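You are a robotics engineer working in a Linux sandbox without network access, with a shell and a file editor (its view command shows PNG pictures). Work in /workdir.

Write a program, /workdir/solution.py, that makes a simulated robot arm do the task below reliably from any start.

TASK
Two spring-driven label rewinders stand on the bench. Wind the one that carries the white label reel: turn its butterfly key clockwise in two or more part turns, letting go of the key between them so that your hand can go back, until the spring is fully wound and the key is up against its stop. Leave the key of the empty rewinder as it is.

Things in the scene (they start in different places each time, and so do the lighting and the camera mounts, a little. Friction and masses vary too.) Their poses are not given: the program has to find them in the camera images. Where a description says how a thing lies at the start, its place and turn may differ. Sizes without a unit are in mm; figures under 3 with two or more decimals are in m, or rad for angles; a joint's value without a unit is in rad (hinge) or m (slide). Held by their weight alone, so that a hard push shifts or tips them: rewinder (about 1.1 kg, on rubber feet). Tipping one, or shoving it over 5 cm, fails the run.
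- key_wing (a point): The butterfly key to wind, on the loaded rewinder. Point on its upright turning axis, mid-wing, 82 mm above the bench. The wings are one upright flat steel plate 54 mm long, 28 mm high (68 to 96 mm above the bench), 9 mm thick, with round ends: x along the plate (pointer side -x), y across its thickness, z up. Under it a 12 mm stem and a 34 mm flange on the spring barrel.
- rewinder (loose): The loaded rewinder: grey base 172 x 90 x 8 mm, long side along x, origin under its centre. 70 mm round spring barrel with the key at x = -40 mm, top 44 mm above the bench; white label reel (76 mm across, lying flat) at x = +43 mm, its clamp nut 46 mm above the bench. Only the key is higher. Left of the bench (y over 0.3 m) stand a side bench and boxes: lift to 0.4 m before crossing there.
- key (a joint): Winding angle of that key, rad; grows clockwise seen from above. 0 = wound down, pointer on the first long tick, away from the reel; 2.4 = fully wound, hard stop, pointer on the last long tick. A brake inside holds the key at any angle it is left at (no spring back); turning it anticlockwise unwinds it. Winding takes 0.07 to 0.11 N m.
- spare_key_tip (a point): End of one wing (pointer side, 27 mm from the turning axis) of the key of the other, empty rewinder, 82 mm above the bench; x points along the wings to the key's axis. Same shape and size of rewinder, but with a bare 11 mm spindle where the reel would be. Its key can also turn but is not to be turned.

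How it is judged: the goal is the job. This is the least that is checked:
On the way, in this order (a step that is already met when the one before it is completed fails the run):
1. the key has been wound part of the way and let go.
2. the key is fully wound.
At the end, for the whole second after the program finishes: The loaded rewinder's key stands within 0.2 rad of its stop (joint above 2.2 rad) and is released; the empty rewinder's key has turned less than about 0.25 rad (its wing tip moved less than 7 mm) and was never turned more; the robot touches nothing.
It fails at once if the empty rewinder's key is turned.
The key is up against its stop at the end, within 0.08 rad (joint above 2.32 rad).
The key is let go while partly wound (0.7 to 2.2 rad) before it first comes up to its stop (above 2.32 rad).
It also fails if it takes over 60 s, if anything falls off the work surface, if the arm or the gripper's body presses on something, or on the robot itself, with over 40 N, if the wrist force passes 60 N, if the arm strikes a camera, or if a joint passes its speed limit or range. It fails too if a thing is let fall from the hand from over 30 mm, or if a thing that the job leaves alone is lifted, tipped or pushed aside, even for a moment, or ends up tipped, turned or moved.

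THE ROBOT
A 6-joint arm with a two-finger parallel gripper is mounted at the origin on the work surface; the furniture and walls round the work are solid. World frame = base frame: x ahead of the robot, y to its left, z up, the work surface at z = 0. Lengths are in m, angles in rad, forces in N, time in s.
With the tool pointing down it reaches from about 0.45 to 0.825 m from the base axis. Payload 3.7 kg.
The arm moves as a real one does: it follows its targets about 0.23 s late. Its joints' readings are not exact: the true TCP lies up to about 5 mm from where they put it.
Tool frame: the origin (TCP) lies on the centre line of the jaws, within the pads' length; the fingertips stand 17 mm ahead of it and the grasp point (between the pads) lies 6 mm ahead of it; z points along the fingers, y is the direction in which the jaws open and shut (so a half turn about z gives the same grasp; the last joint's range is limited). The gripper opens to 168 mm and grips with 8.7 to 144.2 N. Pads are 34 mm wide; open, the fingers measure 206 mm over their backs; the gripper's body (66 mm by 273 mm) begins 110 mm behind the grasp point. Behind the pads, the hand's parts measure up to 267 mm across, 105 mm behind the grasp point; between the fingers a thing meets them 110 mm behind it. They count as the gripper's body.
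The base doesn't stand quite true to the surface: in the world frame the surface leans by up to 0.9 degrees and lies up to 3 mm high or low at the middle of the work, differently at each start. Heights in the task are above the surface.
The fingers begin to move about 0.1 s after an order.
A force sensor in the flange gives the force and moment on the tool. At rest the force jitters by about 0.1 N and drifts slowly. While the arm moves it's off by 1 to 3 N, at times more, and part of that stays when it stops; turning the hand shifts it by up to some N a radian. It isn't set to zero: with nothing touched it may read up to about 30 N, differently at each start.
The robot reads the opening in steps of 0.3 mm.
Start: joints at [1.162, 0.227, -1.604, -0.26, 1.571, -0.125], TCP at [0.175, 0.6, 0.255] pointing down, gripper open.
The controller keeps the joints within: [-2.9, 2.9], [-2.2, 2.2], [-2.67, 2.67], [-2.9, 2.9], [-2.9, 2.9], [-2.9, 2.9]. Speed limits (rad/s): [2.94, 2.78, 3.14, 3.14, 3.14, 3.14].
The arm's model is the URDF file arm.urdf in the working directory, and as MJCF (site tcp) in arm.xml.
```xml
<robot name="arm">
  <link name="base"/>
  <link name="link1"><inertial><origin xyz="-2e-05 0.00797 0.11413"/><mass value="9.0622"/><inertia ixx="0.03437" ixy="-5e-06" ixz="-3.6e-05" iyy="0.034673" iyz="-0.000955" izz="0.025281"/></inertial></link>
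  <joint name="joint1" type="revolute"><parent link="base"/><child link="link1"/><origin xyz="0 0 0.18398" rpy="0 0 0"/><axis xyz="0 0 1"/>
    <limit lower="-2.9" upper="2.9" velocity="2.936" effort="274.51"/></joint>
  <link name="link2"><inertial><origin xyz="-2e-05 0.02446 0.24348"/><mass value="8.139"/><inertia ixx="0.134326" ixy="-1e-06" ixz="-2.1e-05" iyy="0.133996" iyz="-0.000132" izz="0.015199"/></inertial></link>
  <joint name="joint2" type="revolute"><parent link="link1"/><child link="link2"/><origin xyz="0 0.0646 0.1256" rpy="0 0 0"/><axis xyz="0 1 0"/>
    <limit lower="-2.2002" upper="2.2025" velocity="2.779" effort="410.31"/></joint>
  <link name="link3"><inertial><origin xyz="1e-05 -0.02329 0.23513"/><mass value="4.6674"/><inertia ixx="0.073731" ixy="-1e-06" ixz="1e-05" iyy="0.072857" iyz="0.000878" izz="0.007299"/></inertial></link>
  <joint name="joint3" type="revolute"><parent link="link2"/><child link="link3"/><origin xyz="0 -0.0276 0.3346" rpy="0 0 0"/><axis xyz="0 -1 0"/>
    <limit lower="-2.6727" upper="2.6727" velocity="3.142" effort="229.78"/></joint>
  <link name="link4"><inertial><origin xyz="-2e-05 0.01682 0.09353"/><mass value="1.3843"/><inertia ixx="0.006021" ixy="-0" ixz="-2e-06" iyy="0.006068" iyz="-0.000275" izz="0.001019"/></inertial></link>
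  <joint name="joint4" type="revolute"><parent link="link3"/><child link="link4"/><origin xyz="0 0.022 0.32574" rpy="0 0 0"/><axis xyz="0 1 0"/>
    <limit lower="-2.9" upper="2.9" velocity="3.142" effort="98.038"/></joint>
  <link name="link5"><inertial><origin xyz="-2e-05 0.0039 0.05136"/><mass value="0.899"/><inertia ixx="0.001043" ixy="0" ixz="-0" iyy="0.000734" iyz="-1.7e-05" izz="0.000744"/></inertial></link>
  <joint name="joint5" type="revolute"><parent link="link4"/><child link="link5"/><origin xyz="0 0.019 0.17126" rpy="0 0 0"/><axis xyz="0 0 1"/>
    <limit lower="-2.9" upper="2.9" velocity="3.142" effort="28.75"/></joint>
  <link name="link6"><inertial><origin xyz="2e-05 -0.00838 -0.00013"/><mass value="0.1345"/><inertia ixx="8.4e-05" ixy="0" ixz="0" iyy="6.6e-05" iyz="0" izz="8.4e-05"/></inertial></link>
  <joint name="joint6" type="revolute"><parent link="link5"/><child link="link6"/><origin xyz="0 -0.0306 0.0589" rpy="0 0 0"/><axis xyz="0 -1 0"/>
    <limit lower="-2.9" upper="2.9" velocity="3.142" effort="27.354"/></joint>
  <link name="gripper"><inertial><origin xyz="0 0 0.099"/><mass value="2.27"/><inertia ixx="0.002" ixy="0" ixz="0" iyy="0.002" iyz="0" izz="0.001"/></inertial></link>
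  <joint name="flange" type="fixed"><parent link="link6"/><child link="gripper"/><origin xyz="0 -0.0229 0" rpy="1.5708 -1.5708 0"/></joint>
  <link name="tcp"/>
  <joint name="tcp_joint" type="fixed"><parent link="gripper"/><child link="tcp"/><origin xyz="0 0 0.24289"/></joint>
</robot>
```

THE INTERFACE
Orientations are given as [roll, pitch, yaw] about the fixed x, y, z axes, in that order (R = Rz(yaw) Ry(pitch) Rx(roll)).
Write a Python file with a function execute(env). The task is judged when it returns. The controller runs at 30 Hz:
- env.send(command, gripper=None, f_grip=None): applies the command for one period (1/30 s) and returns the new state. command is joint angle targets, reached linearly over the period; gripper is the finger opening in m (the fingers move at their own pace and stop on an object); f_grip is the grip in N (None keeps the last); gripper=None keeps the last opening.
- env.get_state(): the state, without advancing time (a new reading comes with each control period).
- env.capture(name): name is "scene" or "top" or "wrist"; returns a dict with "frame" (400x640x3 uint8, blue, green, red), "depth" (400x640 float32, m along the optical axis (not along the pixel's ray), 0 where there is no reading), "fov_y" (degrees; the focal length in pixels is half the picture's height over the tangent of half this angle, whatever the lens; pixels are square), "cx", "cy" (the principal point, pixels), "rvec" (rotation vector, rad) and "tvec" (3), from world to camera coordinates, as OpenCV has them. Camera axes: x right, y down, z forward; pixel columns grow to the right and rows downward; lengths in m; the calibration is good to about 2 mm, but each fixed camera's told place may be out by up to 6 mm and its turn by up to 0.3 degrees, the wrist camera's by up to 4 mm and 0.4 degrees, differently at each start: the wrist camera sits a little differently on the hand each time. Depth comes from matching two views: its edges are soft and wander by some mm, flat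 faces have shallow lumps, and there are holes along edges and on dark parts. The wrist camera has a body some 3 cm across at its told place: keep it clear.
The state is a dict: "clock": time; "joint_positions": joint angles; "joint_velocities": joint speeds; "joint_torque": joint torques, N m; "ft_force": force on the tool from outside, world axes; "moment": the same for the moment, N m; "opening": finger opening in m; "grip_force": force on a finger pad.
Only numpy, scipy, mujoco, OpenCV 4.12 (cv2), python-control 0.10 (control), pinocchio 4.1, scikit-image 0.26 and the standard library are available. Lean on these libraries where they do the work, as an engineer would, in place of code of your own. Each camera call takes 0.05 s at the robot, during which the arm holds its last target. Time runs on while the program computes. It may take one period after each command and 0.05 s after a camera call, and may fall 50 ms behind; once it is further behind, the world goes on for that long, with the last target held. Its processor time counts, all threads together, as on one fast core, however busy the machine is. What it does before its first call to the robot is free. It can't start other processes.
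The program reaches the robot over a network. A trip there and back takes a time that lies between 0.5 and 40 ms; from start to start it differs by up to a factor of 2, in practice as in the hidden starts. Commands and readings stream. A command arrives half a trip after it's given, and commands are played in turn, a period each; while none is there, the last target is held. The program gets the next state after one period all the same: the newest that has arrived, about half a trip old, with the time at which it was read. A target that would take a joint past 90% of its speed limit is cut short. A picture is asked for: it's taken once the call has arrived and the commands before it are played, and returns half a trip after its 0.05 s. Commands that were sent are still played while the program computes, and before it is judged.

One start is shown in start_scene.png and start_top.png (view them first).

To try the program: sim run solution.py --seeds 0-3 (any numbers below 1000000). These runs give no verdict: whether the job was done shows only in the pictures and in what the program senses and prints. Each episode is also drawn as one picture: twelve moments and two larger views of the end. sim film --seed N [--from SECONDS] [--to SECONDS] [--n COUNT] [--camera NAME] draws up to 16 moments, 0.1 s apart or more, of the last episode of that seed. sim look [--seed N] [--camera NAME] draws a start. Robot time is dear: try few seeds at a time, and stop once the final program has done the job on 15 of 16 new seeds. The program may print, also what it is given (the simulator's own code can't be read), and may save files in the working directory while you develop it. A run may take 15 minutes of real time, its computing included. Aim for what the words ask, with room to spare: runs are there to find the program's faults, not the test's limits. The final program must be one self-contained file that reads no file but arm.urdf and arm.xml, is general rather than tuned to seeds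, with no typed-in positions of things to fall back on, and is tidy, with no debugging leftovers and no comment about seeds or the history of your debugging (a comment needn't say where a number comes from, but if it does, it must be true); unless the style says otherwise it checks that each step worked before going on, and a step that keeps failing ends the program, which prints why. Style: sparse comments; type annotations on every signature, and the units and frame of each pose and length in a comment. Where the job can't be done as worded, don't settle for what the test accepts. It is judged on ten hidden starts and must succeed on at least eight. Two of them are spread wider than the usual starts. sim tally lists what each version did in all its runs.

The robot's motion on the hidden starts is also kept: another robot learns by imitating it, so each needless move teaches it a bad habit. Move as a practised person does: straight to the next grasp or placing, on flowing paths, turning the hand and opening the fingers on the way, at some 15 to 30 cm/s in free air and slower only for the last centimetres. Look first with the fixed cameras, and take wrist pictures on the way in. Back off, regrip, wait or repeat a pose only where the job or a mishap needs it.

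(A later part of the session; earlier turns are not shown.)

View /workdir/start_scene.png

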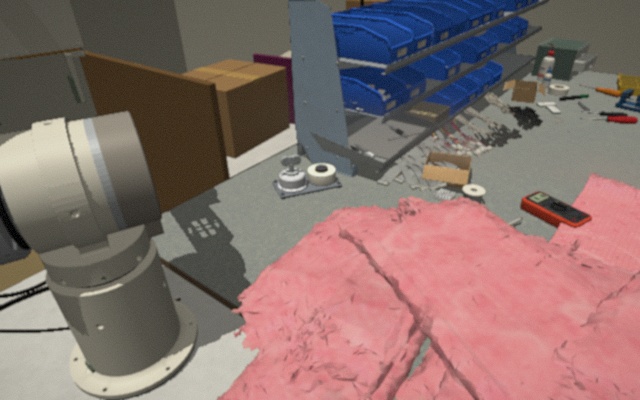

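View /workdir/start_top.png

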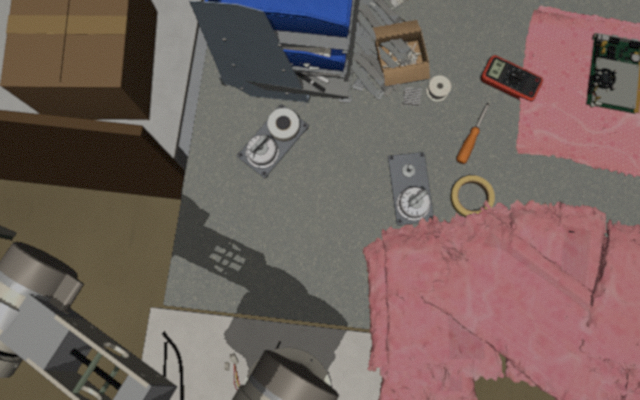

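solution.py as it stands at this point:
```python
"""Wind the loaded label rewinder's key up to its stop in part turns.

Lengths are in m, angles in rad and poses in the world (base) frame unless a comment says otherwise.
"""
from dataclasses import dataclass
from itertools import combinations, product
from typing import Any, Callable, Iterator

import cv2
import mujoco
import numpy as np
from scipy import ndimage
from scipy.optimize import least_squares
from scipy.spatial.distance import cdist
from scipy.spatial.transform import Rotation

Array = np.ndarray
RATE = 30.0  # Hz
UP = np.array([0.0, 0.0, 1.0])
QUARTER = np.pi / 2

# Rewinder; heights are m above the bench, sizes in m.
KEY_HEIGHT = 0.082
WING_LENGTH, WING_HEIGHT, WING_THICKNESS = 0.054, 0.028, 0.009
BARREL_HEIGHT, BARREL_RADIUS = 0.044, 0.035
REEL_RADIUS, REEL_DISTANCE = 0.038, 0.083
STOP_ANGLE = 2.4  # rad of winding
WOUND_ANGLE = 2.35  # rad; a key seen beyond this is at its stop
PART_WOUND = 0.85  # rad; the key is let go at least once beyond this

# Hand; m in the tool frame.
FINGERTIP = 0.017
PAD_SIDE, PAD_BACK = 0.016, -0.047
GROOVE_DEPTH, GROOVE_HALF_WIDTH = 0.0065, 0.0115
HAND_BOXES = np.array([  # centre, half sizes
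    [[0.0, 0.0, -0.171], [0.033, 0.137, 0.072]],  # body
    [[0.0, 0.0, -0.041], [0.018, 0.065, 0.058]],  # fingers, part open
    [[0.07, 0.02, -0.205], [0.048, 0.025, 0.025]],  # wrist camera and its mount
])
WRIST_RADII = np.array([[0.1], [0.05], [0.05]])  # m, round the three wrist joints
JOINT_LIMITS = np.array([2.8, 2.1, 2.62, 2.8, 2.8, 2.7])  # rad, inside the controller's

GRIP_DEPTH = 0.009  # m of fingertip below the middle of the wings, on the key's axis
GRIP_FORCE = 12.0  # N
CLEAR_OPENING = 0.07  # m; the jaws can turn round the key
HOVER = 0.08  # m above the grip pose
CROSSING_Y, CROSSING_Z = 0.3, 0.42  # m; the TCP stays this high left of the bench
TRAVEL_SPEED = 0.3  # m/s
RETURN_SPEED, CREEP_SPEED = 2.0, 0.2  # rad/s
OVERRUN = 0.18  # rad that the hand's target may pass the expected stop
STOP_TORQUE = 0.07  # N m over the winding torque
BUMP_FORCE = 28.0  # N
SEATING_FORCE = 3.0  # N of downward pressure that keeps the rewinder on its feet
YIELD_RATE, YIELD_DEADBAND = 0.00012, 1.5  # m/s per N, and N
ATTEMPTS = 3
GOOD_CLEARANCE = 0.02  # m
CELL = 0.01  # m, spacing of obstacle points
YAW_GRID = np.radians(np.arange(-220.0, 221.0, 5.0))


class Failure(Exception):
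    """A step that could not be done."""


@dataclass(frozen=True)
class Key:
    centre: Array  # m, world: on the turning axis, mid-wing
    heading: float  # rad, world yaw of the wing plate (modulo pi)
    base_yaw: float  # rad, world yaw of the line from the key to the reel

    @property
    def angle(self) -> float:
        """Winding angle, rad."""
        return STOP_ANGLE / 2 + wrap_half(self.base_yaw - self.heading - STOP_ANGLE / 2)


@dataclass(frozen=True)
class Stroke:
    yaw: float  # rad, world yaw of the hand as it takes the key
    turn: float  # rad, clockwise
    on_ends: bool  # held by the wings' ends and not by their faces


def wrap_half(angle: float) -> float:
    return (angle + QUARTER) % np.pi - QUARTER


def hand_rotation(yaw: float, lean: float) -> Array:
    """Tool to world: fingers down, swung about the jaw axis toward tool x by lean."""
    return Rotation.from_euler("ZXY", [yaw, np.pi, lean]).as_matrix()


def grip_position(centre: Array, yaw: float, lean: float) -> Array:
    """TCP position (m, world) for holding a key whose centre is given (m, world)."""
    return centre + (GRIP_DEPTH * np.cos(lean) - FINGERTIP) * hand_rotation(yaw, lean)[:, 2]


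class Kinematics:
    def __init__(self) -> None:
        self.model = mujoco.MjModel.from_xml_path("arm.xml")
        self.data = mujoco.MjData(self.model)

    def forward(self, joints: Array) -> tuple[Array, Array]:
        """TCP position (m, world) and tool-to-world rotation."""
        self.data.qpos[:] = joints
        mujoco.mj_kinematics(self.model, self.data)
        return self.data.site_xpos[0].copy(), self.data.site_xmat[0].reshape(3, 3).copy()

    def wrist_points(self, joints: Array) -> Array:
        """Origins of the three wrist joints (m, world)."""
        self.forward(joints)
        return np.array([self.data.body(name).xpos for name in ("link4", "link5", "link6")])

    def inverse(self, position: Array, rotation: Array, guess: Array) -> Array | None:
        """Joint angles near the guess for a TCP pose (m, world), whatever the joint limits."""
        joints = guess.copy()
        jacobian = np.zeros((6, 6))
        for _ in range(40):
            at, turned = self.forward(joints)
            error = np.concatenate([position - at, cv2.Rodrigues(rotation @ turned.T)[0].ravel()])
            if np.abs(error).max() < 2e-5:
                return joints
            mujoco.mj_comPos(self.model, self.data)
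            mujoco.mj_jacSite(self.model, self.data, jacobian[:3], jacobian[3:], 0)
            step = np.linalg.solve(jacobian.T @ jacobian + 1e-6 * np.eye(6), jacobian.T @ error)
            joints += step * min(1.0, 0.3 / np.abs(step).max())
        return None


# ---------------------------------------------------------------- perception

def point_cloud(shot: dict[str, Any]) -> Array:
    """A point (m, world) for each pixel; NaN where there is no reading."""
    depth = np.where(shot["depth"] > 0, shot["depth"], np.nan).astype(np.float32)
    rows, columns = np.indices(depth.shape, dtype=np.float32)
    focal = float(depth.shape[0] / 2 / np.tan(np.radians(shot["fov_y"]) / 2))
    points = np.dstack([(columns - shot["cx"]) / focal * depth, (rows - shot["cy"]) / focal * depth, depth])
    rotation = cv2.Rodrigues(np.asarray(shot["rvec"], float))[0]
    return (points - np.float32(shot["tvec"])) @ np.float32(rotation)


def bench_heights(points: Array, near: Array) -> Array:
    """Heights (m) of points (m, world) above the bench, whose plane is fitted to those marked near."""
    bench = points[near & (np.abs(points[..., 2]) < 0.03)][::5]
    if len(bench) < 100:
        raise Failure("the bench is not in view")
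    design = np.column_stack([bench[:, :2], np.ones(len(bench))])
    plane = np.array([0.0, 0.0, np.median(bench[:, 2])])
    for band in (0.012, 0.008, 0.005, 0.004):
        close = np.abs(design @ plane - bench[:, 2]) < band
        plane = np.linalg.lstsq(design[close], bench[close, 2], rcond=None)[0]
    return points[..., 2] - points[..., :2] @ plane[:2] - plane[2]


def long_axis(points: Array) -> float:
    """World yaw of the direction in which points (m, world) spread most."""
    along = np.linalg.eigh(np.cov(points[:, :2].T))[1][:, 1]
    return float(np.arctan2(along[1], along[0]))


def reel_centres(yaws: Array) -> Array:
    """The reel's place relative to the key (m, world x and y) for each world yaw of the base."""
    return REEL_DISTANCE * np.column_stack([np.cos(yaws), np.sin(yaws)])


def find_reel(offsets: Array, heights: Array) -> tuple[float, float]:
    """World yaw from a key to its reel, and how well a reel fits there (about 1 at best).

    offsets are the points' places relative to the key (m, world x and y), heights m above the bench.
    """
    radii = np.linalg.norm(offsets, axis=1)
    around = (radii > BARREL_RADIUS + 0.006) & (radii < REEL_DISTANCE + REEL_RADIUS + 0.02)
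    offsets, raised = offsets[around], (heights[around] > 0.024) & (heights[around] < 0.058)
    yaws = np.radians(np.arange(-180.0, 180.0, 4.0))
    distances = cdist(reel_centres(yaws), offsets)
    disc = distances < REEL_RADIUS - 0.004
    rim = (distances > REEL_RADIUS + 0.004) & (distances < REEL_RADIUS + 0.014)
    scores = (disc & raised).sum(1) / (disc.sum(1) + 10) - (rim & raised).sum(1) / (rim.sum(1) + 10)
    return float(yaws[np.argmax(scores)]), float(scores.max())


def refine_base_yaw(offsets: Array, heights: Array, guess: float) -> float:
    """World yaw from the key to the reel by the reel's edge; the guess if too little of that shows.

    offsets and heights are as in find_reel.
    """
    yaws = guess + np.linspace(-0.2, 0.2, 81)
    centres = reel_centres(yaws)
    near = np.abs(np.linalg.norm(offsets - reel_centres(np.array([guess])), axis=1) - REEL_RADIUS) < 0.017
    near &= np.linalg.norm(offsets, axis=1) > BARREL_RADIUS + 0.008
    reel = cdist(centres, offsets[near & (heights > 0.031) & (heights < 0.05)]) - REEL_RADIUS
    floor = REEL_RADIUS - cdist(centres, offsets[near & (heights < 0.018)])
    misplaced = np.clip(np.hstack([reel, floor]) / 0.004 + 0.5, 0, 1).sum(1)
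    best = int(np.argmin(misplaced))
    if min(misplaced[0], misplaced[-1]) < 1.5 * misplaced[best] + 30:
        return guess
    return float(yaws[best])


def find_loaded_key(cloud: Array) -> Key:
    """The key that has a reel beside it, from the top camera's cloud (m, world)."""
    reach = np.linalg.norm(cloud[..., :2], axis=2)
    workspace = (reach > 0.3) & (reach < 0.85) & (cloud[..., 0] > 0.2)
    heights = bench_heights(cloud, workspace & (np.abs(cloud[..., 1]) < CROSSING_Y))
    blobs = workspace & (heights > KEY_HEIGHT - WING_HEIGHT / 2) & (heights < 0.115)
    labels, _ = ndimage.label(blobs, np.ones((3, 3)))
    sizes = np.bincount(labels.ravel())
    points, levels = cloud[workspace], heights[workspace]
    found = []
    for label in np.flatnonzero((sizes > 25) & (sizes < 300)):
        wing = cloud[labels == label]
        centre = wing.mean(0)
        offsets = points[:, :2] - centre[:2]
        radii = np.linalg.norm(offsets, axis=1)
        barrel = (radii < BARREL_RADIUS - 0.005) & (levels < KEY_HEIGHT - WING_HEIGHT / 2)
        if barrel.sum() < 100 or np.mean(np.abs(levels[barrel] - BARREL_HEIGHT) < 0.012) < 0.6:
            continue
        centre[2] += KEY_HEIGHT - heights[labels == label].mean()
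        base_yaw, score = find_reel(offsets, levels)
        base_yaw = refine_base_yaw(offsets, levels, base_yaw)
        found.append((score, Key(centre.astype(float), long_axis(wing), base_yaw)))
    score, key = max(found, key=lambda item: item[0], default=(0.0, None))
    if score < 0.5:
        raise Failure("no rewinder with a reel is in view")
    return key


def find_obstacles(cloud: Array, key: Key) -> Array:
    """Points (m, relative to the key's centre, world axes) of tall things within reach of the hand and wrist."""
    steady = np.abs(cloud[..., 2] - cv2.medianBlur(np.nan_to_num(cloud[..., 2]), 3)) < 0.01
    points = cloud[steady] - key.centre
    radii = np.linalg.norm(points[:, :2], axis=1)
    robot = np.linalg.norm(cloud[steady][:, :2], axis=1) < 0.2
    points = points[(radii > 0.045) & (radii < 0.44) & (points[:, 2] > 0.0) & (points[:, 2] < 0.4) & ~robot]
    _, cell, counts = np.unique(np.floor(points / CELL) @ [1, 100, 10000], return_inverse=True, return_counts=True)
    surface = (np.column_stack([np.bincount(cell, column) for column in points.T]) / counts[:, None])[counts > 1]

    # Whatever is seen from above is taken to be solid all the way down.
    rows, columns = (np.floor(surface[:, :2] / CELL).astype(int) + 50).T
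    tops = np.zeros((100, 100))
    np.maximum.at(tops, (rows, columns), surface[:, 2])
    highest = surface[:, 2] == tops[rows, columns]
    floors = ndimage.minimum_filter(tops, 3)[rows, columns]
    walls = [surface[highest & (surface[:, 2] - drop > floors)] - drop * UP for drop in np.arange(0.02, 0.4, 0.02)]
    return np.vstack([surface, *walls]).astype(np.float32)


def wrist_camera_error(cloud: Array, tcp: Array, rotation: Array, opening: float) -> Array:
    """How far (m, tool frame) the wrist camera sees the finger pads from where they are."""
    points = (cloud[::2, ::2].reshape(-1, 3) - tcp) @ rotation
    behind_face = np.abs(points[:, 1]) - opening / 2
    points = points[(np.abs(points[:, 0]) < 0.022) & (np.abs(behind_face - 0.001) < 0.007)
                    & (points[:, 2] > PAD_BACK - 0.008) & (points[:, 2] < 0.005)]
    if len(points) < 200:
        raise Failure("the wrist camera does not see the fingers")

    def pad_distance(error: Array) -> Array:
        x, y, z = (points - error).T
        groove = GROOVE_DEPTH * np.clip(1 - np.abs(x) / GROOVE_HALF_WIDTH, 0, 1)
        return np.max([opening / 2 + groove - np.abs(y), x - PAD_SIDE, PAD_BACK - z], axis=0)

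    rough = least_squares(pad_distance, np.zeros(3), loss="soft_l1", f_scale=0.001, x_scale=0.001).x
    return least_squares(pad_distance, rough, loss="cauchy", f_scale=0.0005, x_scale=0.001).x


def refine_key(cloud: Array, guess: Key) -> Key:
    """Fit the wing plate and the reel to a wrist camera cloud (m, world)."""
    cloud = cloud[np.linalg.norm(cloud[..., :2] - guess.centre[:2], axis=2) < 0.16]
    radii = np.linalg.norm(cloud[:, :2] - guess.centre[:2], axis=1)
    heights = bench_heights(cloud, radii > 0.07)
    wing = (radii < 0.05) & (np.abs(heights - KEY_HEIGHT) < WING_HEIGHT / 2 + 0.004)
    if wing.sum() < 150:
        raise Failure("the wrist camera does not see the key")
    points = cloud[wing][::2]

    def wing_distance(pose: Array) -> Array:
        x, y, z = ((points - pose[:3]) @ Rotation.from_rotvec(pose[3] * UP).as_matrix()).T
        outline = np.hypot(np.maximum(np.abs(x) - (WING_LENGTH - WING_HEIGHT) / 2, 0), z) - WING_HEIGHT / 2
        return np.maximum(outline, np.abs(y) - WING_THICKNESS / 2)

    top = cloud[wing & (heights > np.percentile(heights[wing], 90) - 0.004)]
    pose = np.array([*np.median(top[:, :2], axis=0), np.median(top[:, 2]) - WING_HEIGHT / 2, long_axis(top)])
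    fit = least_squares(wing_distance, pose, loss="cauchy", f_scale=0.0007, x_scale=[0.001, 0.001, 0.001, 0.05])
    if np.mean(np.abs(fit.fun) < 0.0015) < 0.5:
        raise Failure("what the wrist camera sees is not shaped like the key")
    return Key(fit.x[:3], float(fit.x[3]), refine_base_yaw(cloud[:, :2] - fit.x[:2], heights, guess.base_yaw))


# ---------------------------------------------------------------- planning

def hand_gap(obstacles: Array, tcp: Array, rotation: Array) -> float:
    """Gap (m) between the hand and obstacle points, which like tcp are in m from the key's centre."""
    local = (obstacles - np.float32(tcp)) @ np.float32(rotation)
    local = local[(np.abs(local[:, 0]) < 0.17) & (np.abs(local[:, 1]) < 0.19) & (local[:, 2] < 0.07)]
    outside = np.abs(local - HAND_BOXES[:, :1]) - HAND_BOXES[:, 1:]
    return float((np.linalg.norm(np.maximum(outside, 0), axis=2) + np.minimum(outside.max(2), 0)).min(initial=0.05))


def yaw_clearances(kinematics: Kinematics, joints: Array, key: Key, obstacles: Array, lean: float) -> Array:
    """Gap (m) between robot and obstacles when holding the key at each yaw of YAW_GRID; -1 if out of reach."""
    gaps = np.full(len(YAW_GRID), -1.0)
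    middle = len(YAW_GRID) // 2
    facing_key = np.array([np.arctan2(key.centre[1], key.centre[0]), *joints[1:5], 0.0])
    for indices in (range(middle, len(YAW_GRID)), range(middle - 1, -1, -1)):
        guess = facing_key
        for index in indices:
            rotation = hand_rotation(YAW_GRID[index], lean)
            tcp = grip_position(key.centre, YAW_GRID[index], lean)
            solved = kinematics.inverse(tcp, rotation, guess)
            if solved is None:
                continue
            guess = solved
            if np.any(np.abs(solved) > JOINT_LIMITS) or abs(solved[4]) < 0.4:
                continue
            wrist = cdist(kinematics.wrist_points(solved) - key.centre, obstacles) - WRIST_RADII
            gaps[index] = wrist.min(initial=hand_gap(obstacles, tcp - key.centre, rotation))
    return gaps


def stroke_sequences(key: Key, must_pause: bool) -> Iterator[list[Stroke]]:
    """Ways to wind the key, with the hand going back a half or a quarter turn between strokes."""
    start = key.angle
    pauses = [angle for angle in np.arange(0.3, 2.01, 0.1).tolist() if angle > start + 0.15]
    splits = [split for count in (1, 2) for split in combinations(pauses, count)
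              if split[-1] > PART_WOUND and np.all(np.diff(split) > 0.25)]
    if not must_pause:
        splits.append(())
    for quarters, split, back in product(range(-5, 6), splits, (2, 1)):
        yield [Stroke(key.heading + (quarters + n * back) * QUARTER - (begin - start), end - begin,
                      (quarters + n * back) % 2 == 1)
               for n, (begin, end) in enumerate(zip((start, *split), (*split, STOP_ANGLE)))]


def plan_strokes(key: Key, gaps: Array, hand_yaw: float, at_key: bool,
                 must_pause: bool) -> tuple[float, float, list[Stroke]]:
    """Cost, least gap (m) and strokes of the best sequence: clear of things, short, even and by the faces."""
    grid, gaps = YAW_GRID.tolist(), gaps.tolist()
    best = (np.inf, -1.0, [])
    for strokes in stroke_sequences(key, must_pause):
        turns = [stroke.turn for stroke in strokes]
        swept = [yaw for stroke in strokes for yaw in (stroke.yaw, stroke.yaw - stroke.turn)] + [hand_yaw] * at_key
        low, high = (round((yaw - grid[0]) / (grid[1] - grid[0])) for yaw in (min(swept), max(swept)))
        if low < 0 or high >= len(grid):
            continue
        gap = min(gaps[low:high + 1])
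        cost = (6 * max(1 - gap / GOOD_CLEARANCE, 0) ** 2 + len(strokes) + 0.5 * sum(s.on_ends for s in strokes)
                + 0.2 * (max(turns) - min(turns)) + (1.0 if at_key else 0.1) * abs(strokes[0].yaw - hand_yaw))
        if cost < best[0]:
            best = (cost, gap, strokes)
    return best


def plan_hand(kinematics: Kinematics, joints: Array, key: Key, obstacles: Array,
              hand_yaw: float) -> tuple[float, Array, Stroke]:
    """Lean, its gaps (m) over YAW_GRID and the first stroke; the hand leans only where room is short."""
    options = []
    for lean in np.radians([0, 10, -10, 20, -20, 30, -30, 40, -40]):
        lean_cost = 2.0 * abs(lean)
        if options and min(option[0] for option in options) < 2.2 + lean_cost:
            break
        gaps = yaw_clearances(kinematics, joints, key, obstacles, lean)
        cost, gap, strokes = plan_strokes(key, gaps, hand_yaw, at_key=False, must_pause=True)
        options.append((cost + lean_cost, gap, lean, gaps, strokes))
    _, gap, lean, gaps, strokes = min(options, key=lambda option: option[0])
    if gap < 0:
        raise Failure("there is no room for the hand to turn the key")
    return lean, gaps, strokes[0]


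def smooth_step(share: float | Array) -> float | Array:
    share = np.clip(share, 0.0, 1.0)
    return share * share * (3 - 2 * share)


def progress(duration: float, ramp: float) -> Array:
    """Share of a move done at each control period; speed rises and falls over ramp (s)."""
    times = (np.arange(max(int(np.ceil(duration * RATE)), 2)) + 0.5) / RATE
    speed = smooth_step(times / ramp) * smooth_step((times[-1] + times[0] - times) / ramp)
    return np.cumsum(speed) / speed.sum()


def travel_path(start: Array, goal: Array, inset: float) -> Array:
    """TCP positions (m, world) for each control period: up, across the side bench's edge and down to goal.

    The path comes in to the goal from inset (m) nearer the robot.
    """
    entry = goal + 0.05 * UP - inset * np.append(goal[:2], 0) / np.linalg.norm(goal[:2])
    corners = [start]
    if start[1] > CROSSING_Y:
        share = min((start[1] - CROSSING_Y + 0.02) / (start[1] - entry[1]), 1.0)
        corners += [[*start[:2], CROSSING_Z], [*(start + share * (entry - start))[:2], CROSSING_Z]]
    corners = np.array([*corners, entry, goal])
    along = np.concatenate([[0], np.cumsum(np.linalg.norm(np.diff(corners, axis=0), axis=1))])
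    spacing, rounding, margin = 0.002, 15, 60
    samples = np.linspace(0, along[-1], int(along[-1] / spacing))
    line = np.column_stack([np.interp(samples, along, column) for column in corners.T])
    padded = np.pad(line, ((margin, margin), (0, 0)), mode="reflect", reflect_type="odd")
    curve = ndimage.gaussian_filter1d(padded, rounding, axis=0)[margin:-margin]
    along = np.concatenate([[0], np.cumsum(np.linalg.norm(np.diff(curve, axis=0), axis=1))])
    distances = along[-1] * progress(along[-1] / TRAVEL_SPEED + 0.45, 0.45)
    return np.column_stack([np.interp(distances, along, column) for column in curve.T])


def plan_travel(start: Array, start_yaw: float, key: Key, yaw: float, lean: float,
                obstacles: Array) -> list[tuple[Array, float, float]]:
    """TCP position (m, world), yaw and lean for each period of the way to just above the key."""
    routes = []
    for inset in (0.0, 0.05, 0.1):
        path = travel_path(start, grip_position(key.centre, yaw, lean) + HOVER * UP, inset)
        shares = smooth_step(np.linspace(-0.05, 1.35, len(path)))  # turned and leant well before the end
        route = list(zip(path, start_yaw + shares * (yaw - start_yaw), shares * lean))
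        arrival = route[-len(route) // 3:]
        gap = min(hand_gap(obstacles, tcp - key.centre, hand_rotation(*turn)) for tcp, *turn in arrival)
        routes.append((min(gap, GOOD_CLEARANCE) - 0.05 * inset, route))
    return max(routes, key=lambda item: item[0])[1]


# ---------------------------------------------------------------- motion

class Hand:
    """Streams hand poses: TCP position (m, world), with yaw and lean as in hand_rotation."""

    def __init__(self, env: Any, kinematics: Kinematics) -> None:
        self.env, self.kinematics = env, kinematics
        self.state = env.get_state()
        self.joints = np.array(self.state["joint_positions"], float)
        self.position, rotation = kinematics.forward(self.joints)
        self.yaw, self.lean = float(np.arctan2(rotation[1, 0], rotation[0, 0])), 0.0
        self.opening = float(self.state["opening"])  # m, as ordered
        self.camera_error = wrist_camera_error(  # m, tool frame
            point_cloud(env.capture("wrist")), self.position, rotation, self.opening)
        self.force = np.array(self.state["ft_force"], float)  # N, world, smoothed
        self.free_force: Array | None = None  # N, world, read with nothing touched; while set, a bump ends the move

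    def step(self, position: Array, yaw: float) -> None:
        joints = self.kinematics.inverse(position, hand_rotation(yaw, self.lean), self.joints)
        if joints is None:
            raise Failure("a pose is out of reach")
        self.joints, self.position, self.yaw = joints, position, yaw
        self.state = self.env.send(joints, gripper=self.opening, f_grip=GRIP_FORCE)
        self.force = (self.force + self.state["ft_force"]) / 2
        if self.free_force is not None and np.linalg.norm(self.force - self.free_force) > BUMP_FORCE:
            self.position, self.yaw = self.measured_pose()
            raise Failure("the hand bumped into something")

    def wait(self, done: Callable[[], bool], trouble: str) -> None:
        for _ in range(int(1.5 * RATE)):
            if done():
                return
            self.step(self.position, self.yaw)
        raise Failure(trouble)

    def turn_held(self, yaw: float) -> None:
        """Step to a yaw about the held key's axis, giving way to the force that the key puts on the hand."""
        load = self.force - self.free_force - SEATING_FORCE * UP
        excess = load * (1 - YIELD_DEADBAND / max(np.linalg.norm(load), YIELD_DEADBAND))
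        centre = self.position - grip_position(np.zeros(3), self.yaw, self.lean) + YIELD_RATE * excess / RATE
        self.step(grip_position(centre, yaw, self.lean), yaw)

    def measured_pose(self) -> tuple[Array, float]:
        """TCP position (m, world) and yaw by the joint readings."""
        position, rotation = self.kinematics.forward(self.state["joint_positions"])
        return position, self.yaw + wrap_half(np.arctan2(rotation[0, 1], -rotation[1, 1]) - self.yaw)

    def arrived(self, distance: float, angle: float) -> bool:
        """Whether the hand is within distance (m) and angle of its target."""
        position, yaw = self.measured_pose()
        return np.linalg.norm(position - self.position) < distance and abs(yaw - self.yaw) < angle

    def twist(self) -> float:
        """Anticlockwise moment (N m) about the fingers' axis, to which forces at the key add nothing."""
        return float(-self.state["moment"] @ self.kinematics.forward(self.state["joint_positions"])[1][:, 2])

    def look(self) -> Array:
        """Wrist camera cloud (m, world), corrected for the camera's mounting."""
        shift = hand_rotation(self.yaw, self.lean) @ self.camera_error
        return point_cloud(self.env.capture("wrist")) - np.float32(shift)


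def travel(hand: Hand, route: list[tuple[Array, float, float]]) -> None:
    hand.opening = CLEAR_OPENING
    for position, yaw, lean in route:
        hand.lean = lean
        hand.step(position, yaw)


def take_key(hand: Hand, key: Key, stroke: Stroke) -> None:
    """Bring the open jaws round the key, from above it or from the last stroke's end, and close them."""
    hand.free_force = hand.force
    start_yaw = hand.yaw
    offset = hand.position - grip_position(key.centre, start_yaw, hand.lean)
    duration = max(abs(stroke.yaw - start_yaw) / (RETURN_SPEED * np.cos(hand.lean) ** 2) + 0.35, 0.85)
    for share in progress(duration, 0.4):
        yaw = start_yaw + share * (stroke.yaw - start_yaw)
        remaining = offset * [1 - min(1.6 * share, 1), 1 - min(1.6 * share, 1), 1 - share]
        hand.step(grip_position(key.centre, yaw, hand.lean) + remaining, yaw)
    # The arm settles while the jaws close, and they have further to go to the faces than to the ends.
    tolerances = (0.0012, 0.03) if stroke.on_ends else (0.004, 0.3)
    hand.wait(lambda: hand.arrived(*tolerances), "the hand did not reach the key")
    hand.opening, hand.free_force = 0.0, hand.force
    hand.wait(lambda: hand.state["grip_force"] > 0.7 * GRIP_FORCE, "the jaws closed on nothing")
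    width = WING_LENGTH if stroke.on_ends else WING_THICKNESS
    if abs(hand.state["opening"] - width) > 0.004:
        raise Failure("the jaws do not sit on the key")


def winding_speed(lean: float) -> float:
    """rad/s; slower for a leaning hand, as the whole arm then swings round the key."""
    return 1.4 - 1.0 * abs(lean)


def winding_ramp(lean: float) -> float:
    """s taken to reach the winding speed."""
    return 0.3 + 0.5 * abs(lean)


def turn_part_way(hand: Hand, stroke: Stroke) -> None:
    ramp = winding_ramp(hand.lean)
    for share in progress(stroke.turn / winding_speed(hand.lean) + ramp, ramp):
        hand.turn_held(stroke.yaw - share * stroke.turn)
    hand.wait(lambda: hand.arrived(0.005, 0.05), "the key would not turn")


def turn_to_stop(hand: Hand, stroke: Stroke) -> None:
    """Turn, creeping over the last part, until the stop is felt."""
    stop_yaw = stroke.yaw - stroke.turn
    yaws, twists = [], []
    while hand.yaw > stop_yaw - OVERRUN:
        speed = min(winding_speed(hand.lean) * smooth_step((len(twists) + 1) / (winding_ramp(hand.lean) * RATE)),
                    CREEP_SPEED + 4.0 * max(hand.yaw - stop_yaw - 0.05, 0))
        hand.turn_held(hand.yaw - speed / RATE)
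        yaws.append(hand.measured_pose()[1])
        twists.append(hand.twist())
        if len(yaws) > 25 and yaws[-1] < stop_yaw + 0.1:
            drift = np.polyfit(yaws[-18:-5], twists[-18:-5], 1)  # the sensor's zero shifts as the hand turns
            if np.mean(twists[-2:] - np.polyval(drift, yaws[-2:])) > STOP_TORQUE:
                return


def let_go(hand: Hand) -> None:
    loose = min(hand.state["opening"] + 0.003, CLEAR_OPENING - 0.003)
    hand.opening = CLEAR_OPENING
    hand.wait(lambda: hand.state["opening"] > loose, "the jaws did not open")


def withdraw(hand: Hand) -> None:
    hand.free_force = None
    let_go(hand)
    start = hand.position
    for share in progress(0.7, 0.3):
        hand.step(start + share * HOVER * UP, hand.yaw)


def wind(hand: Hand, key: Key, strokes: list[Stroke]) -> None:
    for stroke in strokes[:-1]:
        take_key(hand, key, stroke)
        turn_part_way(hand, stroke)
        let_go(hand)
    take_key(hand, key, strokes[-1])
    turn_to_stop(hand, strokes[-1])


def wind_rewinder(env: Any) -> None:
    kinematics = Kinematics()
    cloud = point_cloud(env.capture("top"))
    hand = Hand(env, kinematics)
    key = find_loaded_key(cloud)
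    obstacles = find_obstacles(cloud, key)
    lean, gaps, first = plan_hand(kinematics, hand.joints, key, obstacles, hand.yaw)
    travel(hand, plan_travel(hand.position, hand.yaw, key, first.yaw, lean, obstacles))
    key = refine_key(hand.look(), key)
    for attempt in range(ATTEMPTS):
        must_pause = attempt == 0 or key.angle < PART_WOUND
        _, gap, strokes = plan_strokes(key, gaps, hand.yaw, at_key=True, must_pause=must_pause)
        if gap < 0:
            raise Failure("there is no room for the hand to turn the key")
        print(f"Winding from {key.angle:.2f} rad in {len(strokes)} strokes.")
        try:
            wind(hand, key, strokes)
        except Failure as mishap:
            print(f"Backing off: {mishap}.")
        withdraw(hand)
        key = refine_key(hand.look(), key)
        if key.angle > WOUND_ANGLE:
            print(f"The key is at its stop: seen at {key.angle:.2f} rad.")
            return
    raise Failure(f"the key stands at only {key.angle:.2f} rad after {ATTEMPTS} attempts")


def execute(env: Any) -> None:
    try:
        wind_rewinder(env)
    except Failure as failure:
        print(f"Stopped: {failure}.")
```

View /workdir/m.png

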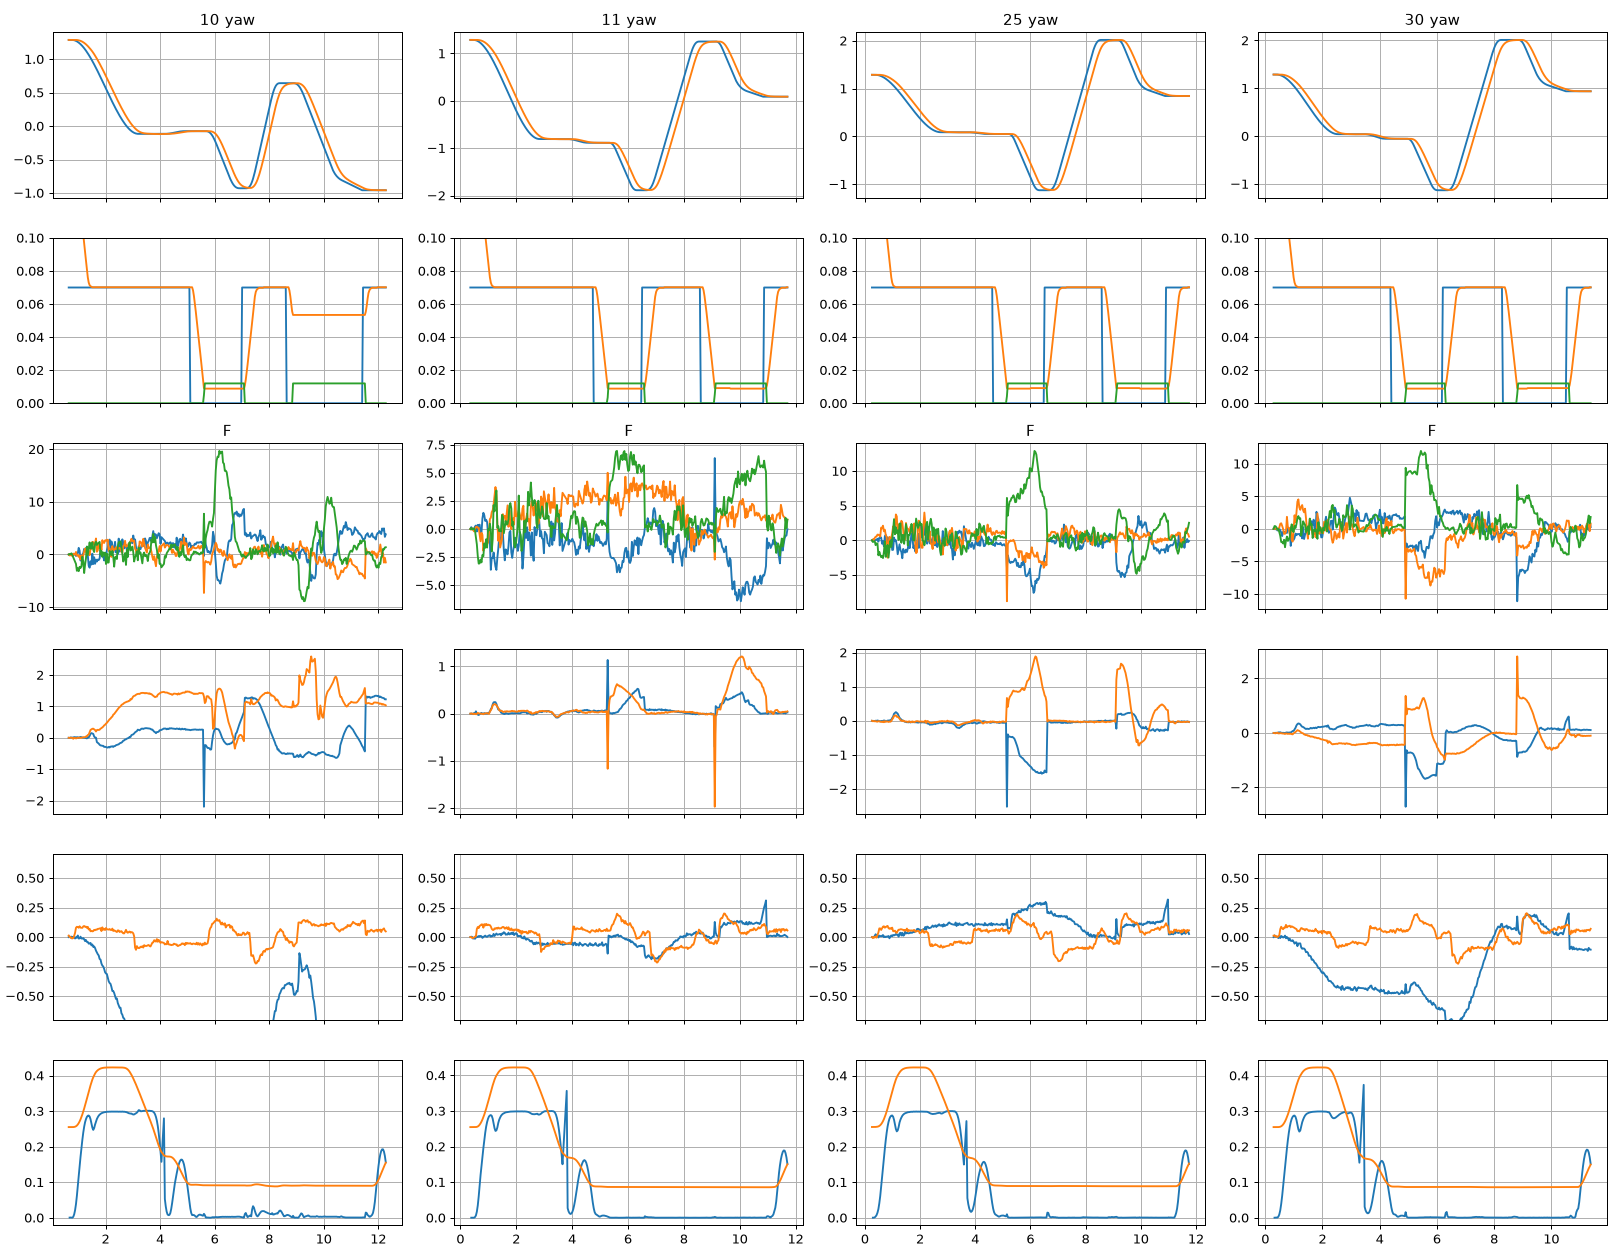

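```bash
cd /workdir; python - <<'E'
s=open('solution.py').read()
def rep(a,b,n=1):
    global s
    assert s.count(a)==n,a
    s=s.replace(a,b)
rep("# wrist camera and its mount","# room round the wrist camera")
rep("key = refine_key(hand.look(), key)","key = sight_key(hand, key)",2)
rep("def take_key",'''def sight_key(hand: Hand, guess: Key) -> Key:
    for _ in range(ATTEMPTS - 1):
        try:
            return refine_key(hand.look(), guess)
        except Failure as mishap:
            print(f"Looking again: {mishap}.")
    return refine_key(hand.look(), guess)


def take_key''')
rep("    spacing, rounding, margin = 0.002, 15, 60\n","    spacing, rounding, margin = 0.002, 15, 60  # m, samples, samples\n")
rep("in {len(strokes)} strokes.","in {len(strokes)} stroke(s), leaning {np.degrees(lean):.0f} degrees.")
open('solution.py','w').write(s)
E
sim run solution.py --seeds 500-507
```

```text
seed 500: ran (13.45 s, 0.11 s of it while the program computed)
  peaks (forces smoothed over 0.04 s; joint_speed as a share of its limit): {'wrist_N': 11.47, 'joint_speed': 0.65}
  printed:
    Winding from 0.12 rad in 2 stroke(s), leaning 0 degrees.
    The key is at its stop: seen at 2.37 rad.
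seed 501: ran (12.81 s, 0.1 s of it while the program computed)
  peaks (forces smoothed over 0.04 s; joint_speed as a share of its limit): {'wrist_N': 7.6, 'joint_speed': 0.65}
  printed:
    Winding from 0.24 rad in 2 stroke(s), leaning 0 degrees.
    The key is at its stop: seen at 2.38 rad.
seed 502: ran (13.42 s, 0.11 s of it while the program computed)
  peaks (forces smoothed over 0.04 s; joint_speed as a share of its limit): {'wrist_N': 9.55, 'joint_speed': 0.65}
  printed:
    Winding from 0.21 rad in 2 stroke(s), leaning 0 degrees.
    The key is at its stop: seen at 2.39 rad.
seed 503: ran (13.31 s, 0.07 s of it while the program computed)
  peaks (forces smoothed over 0.04 s; joint_speed as a share of its limit): {'wrist_N': 12.28, 'joint_speed': 0.65}
  printed:
    Winding from 0.33 rad in 2 stroke(s), leaning 0 degrees.
    The key is at its stop: seen at 2.42 rad.
seed 504: ran (13.25 s, 0.11 s of it while the program computed)
  peaks (forces smoothed over 0.04 s; joint_speed as a share of its limit): {'wrist_N': 9.71, 'joint_speed': 0.65}
  printed:
    Winding from 0.45 rad in 2 stroke(s), leaning 0 degrees.
    The key is at its stop: seen at 2.38 rad.
seed 505: ran (12.87 s, 0.3 s of it while the program computed)
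  peaks (forces smoothed over 0.04 s; joint_speed as a share of its limit): {'wrist_N': 14.21, 'joint_speed': 0.64}
  printed:
    Winding from 0.34 rad in 2 stroke(s), leaning 0 degrees.
    The key is at its stop: seen at 2.39 rad.
seed 506: ran (12.2 s, 0.23 s of it while the program computed)
  peaks (forces smoothed over 0.04 s; joint_speed as a share of its limit): {'wrist_N': 16.56, 'joint_speed': 0.64}
  printed:
    Winding from 0.24 rad in 2 stroke(s), leaning 0 degrees.
    The key is at its stop: seen at 2.40 rad.
seed 507: ran (12.17 s, 0.09 s of it while the program computed)
  peaks (forces smoothed over 0.04 s; joint_speed as a share of its limit): {'wrist_N': 6.55, 'joint_speed': 0.64}
  printed:
    Winding from 0.09 rad in 2 stroke(s), leaning 0 degrees.
    The key is at its stop: seen at 2.41 rad.
seed 500 drawn, picture: /workdir/pics/film_32_500.png
seed 501 drawn, picture: /workdir/pics/film_32_501.png
seed 502 drawn, picture: /workdir/pics/film_32_502.png
seed 503 drawn, picture: /workdir/pics/film_32_503.png
seed 504 drawn, picture: /workdir/pics/film_32_504.png
seed 505 drawn, picture: /workdir/pics/film_32_505.png
seed 506 drawn, picture: /workdir/pics/film_32_506.png
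seed 507 drawn, picture: /workdir/pics/film_32_507.png
8 run
```

```bash
cd /workdir; sim run solution.py --seeds 508-515; python -c "
import cv2,numpy as np,glob
I=[cv2.imread(glob.glob(f'pics/film_*_{s}.png')[0])[675:,:600][60:400,60:540] for s in range(500,516)]
for k,i in enumerate(I): cv2.putText(i,str(500+k),(5,25),0,.8,(0,255,255),2)
cv2.imwrite('m.png',np.vstack([np.hstack(I[k:k+4]) for k in range(0,16,4)]))"; sim tally solution.py
```

View /workdir/m.png

```text
seed 508: ran (13.68 s, 0.11 s of it while the program computed)
  peaks (forces smoothed over 0.04 s; joint_speed as a share of its limit): {'wrist_N': 12.76, 'joint_speed': 0.65}
  printed:
    Winding from 0.04 rad in 2 stroke(s), leaning 0 degrees.
    The key is at its stop: seen at 2.40 rad.
seed 509: ran (13.0 s, 0.29 s of it while the program computed)
  peaks (forces smoothed over 0.04 s; joint_speed as a share of its limit): {'wrist_N': 6.9, 'joint_speed': 0.64}
  printed:
    Winding from 0.40 rad in 2 stroke(s), leaning 0 degrees.
    The key is at its stop: seen at 2.40 rad.
seed 510: ran (12.9 s, 0.12 s of it while the program computed)
  peaks (forces smoothed over 0.04 s; joint_speed as a share of its limit): {'wrist_N': 16.89, 'joint_speed': 0.65}
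  printed:
    Winding from 0.20 rad in 2 stroke(s), leaning 0 degrees.
    The key is at its stop: seen at 2.38 rad.
seed 511: ran (13.92 s, 0.12 s of it while the program computed)
  peaks (forces smoothed over 0.04 s; joint_speed as a share of its limit): {'wrist_N': 14.77, 'joint_speed': 0.65}
  printed:
    Winding from 0.29 rad in 2 stroke(s), leaning 0 degrees.
    The key is at its stop: seen at 2.41 rad.
seed 512: ran (12.64 s, 0.4 s of it while the program computed)
  peaks (forces smoothed over 0.04 s; joint_speed as a share of its limit): {'wrist_N': 17.3, 'joint_speed': 0.67}
  printed:
    Winding from 0.26 rad in 2 stroke(s), leaning 10 degrees.
    The key is at its stop: seen at 2.38 rad.
seed 513: ran (13.42 s, 0.11 s of it while the program computed)
  peaks (forces smoothed over 0.04 s; joint_speed as a share of its limit): {'wrist_N': 12.18, 'joint_speed': 0.65}
  printed:
    Winding from 0.21 rad in 2 stroke(s), leaning 0 degrees.
    The key is at its stop: seen at 2.40 rad.
seed 514: ran (12.42 s, 0.25 s of it while the program computed)
  peaks (forces smoothed over 0.04 s; joint_speed as a share of its limit): {'wrist_N': 8.08, 'joint_speed': 0.64}
  printed:
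    Winding from 0.31 rad in 2 stroke(s), leaning 0 degrees.
    The key is at its stop: seen at 2.39 rad.
seed 515: ran (13.57 s, 0.07 s of it while the program computed)
  peaks (forces smoothed over 0.04 s; joint_speed as a share of its limit): {'wrist_N': 11.7, 'joint_speed': 0.65}
  printed:
    Winding from 0.36 rad in 2 stroke(s), leaning 0 degrees.
    The key is at its stop: seen at 2.42 rad.
seed 508 drawn, picture: /workdir/pics/film_40_508.png
seed 509 drawn, picture: /workdir/pics/film_40_509.png
seed 510 drawn, picture: /workdir/pics/film_40_510.png
seed 511 drawn, picture: /workdir/pics/film_40_511.png
seed 512 drawn, picture: /workdir/pics/film_40_512.png
seed 513 drawn, picture: /workdir/pics/film_40_513.png
seed 514 drawn, picture: /workdir/pics/film_40_514.png
seed 515 drawn, picture: /workdir/pics/film_40_515.png
8 run
version 1, grab.py: 4 runs, on seeds 1-4; peak wrist force 0 N, highest fall 0 mm, largest shift of a thing to be left alone 0 mm
version 2, grab.py: 5 runs, on seeds 10,14,20-21,28; peak wrist force 0 N, highest fall 0 mm, largest shift of a thing to be left alone 0 mm
version 3, dev.py: 1 runs, on seeds 2; peak wrist force 4 N, highest fall 0 mm, largest shift of a thing to be left alone 0 mm
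version 4, dev.py: 1 runs, on seeds 2; peak wrist force 4 N, highest fall 0 mm, largest shift of a thing to be left alone 0 mm
version 5, dev.py: 3 runs, on seeds 2,14,21; peak wrist force 23 N, highest fall 0 mm, largest shift of a thing to be left alone 0 mm
version 6, dev.py: 3 runs, on seeds 14,21,28; peak wrist force 21 N, highest fall 0 mm, largest shift of a thing to be left alone 0 mm
version 7, dev.py: 3 runs, on seeds 3,21,28; peak wrist force 18 N, highest fall 0 mm, largest shift of a thing to be left alone 0 mm
version 8, dev.py: 4 runs, on seeds 10-11,25,30; peak wrist force 21 N, highest fall 0 mm, largest shift of a thing to be left alone 0 mm
version 9, solution.py as it stands: 16 runs, on seeds 500-515; peak wrist force 17 N, highest fall 0 mm, largest shift of a thing to be left alone 0 mm
```

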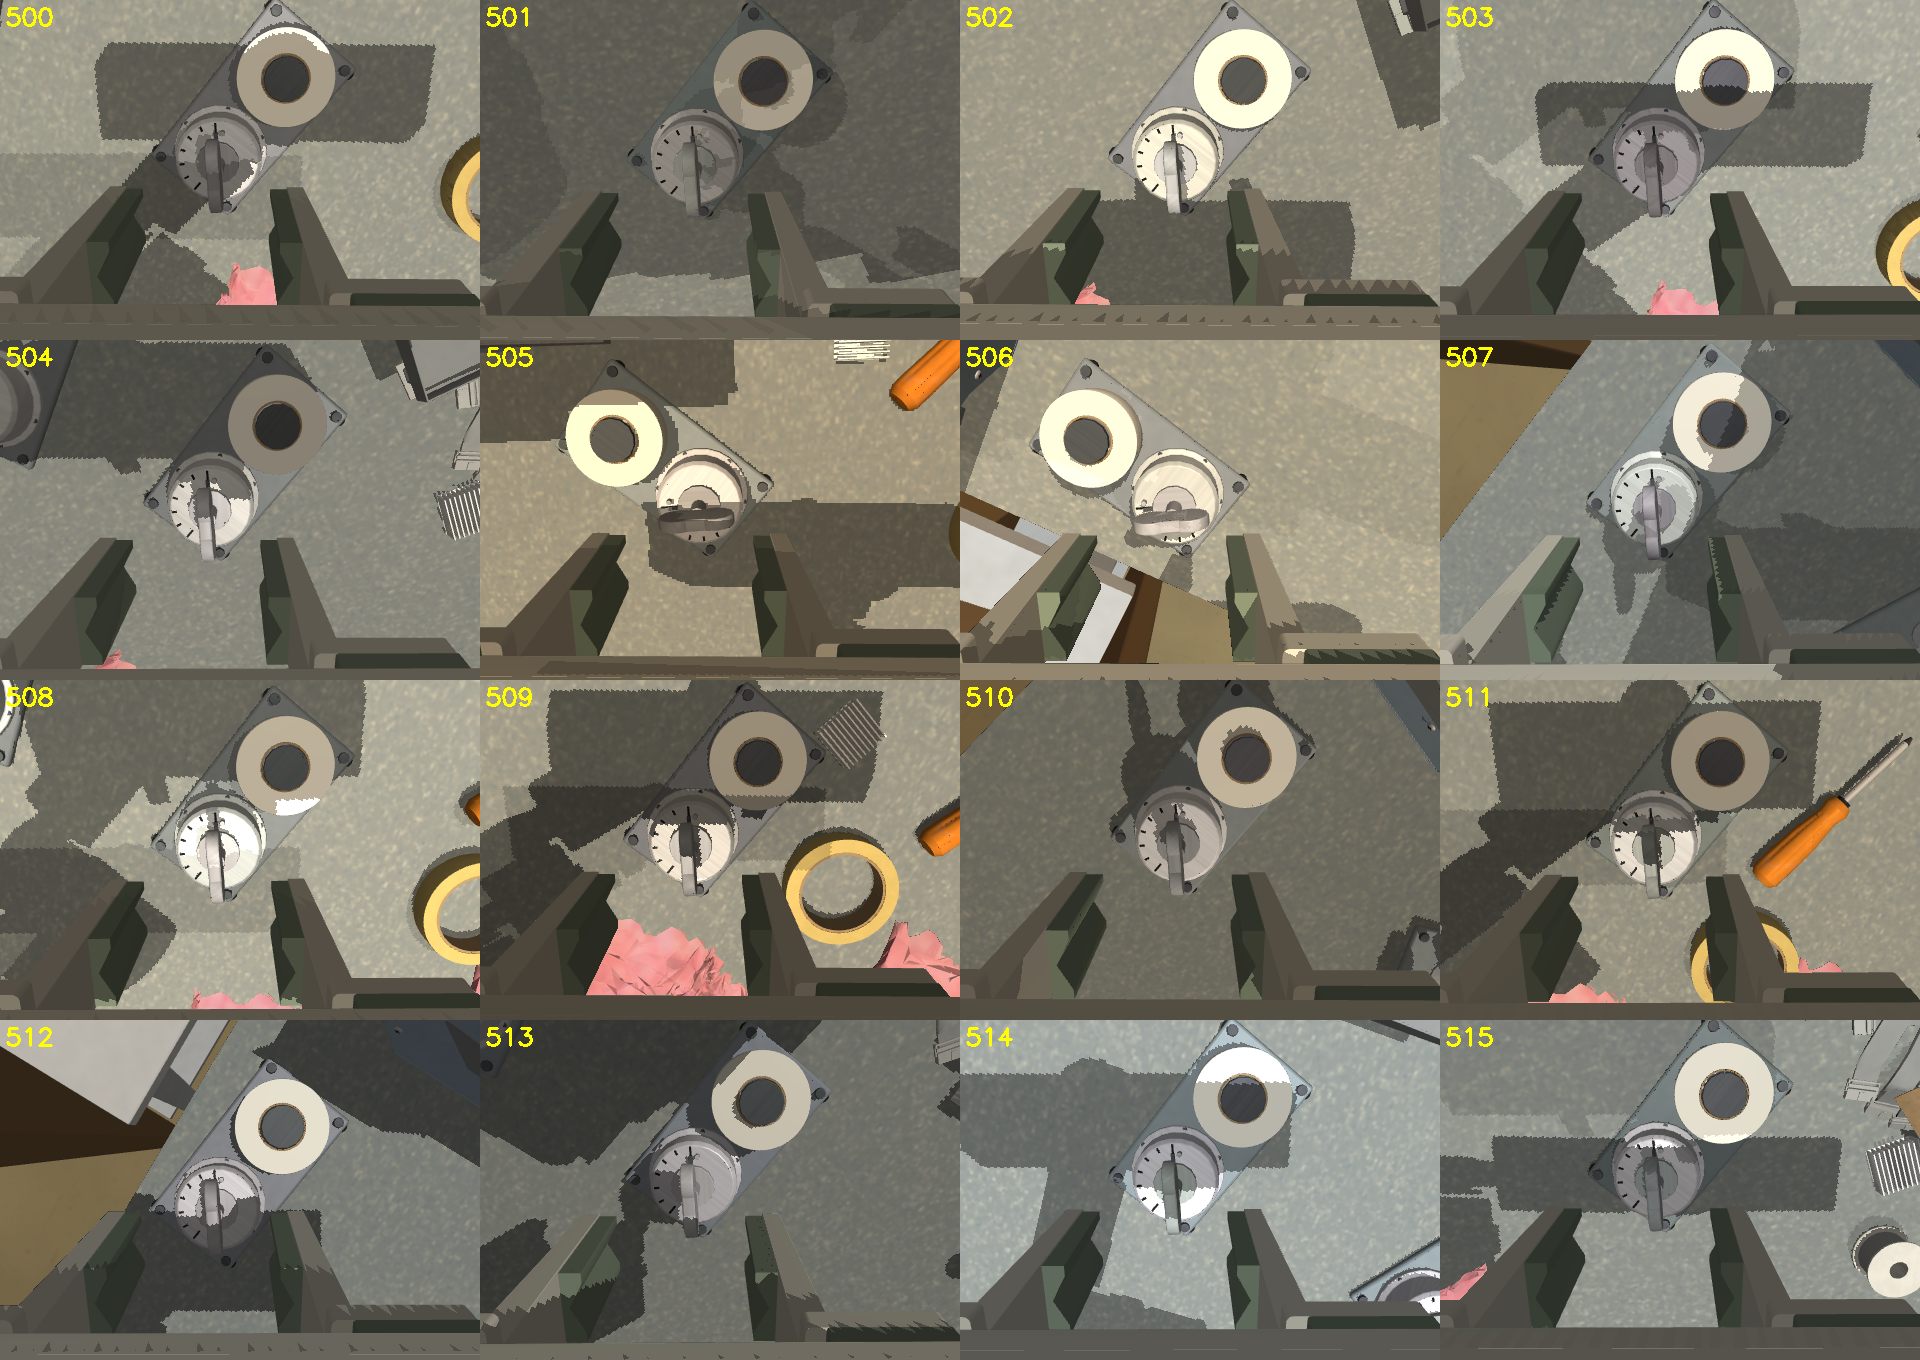

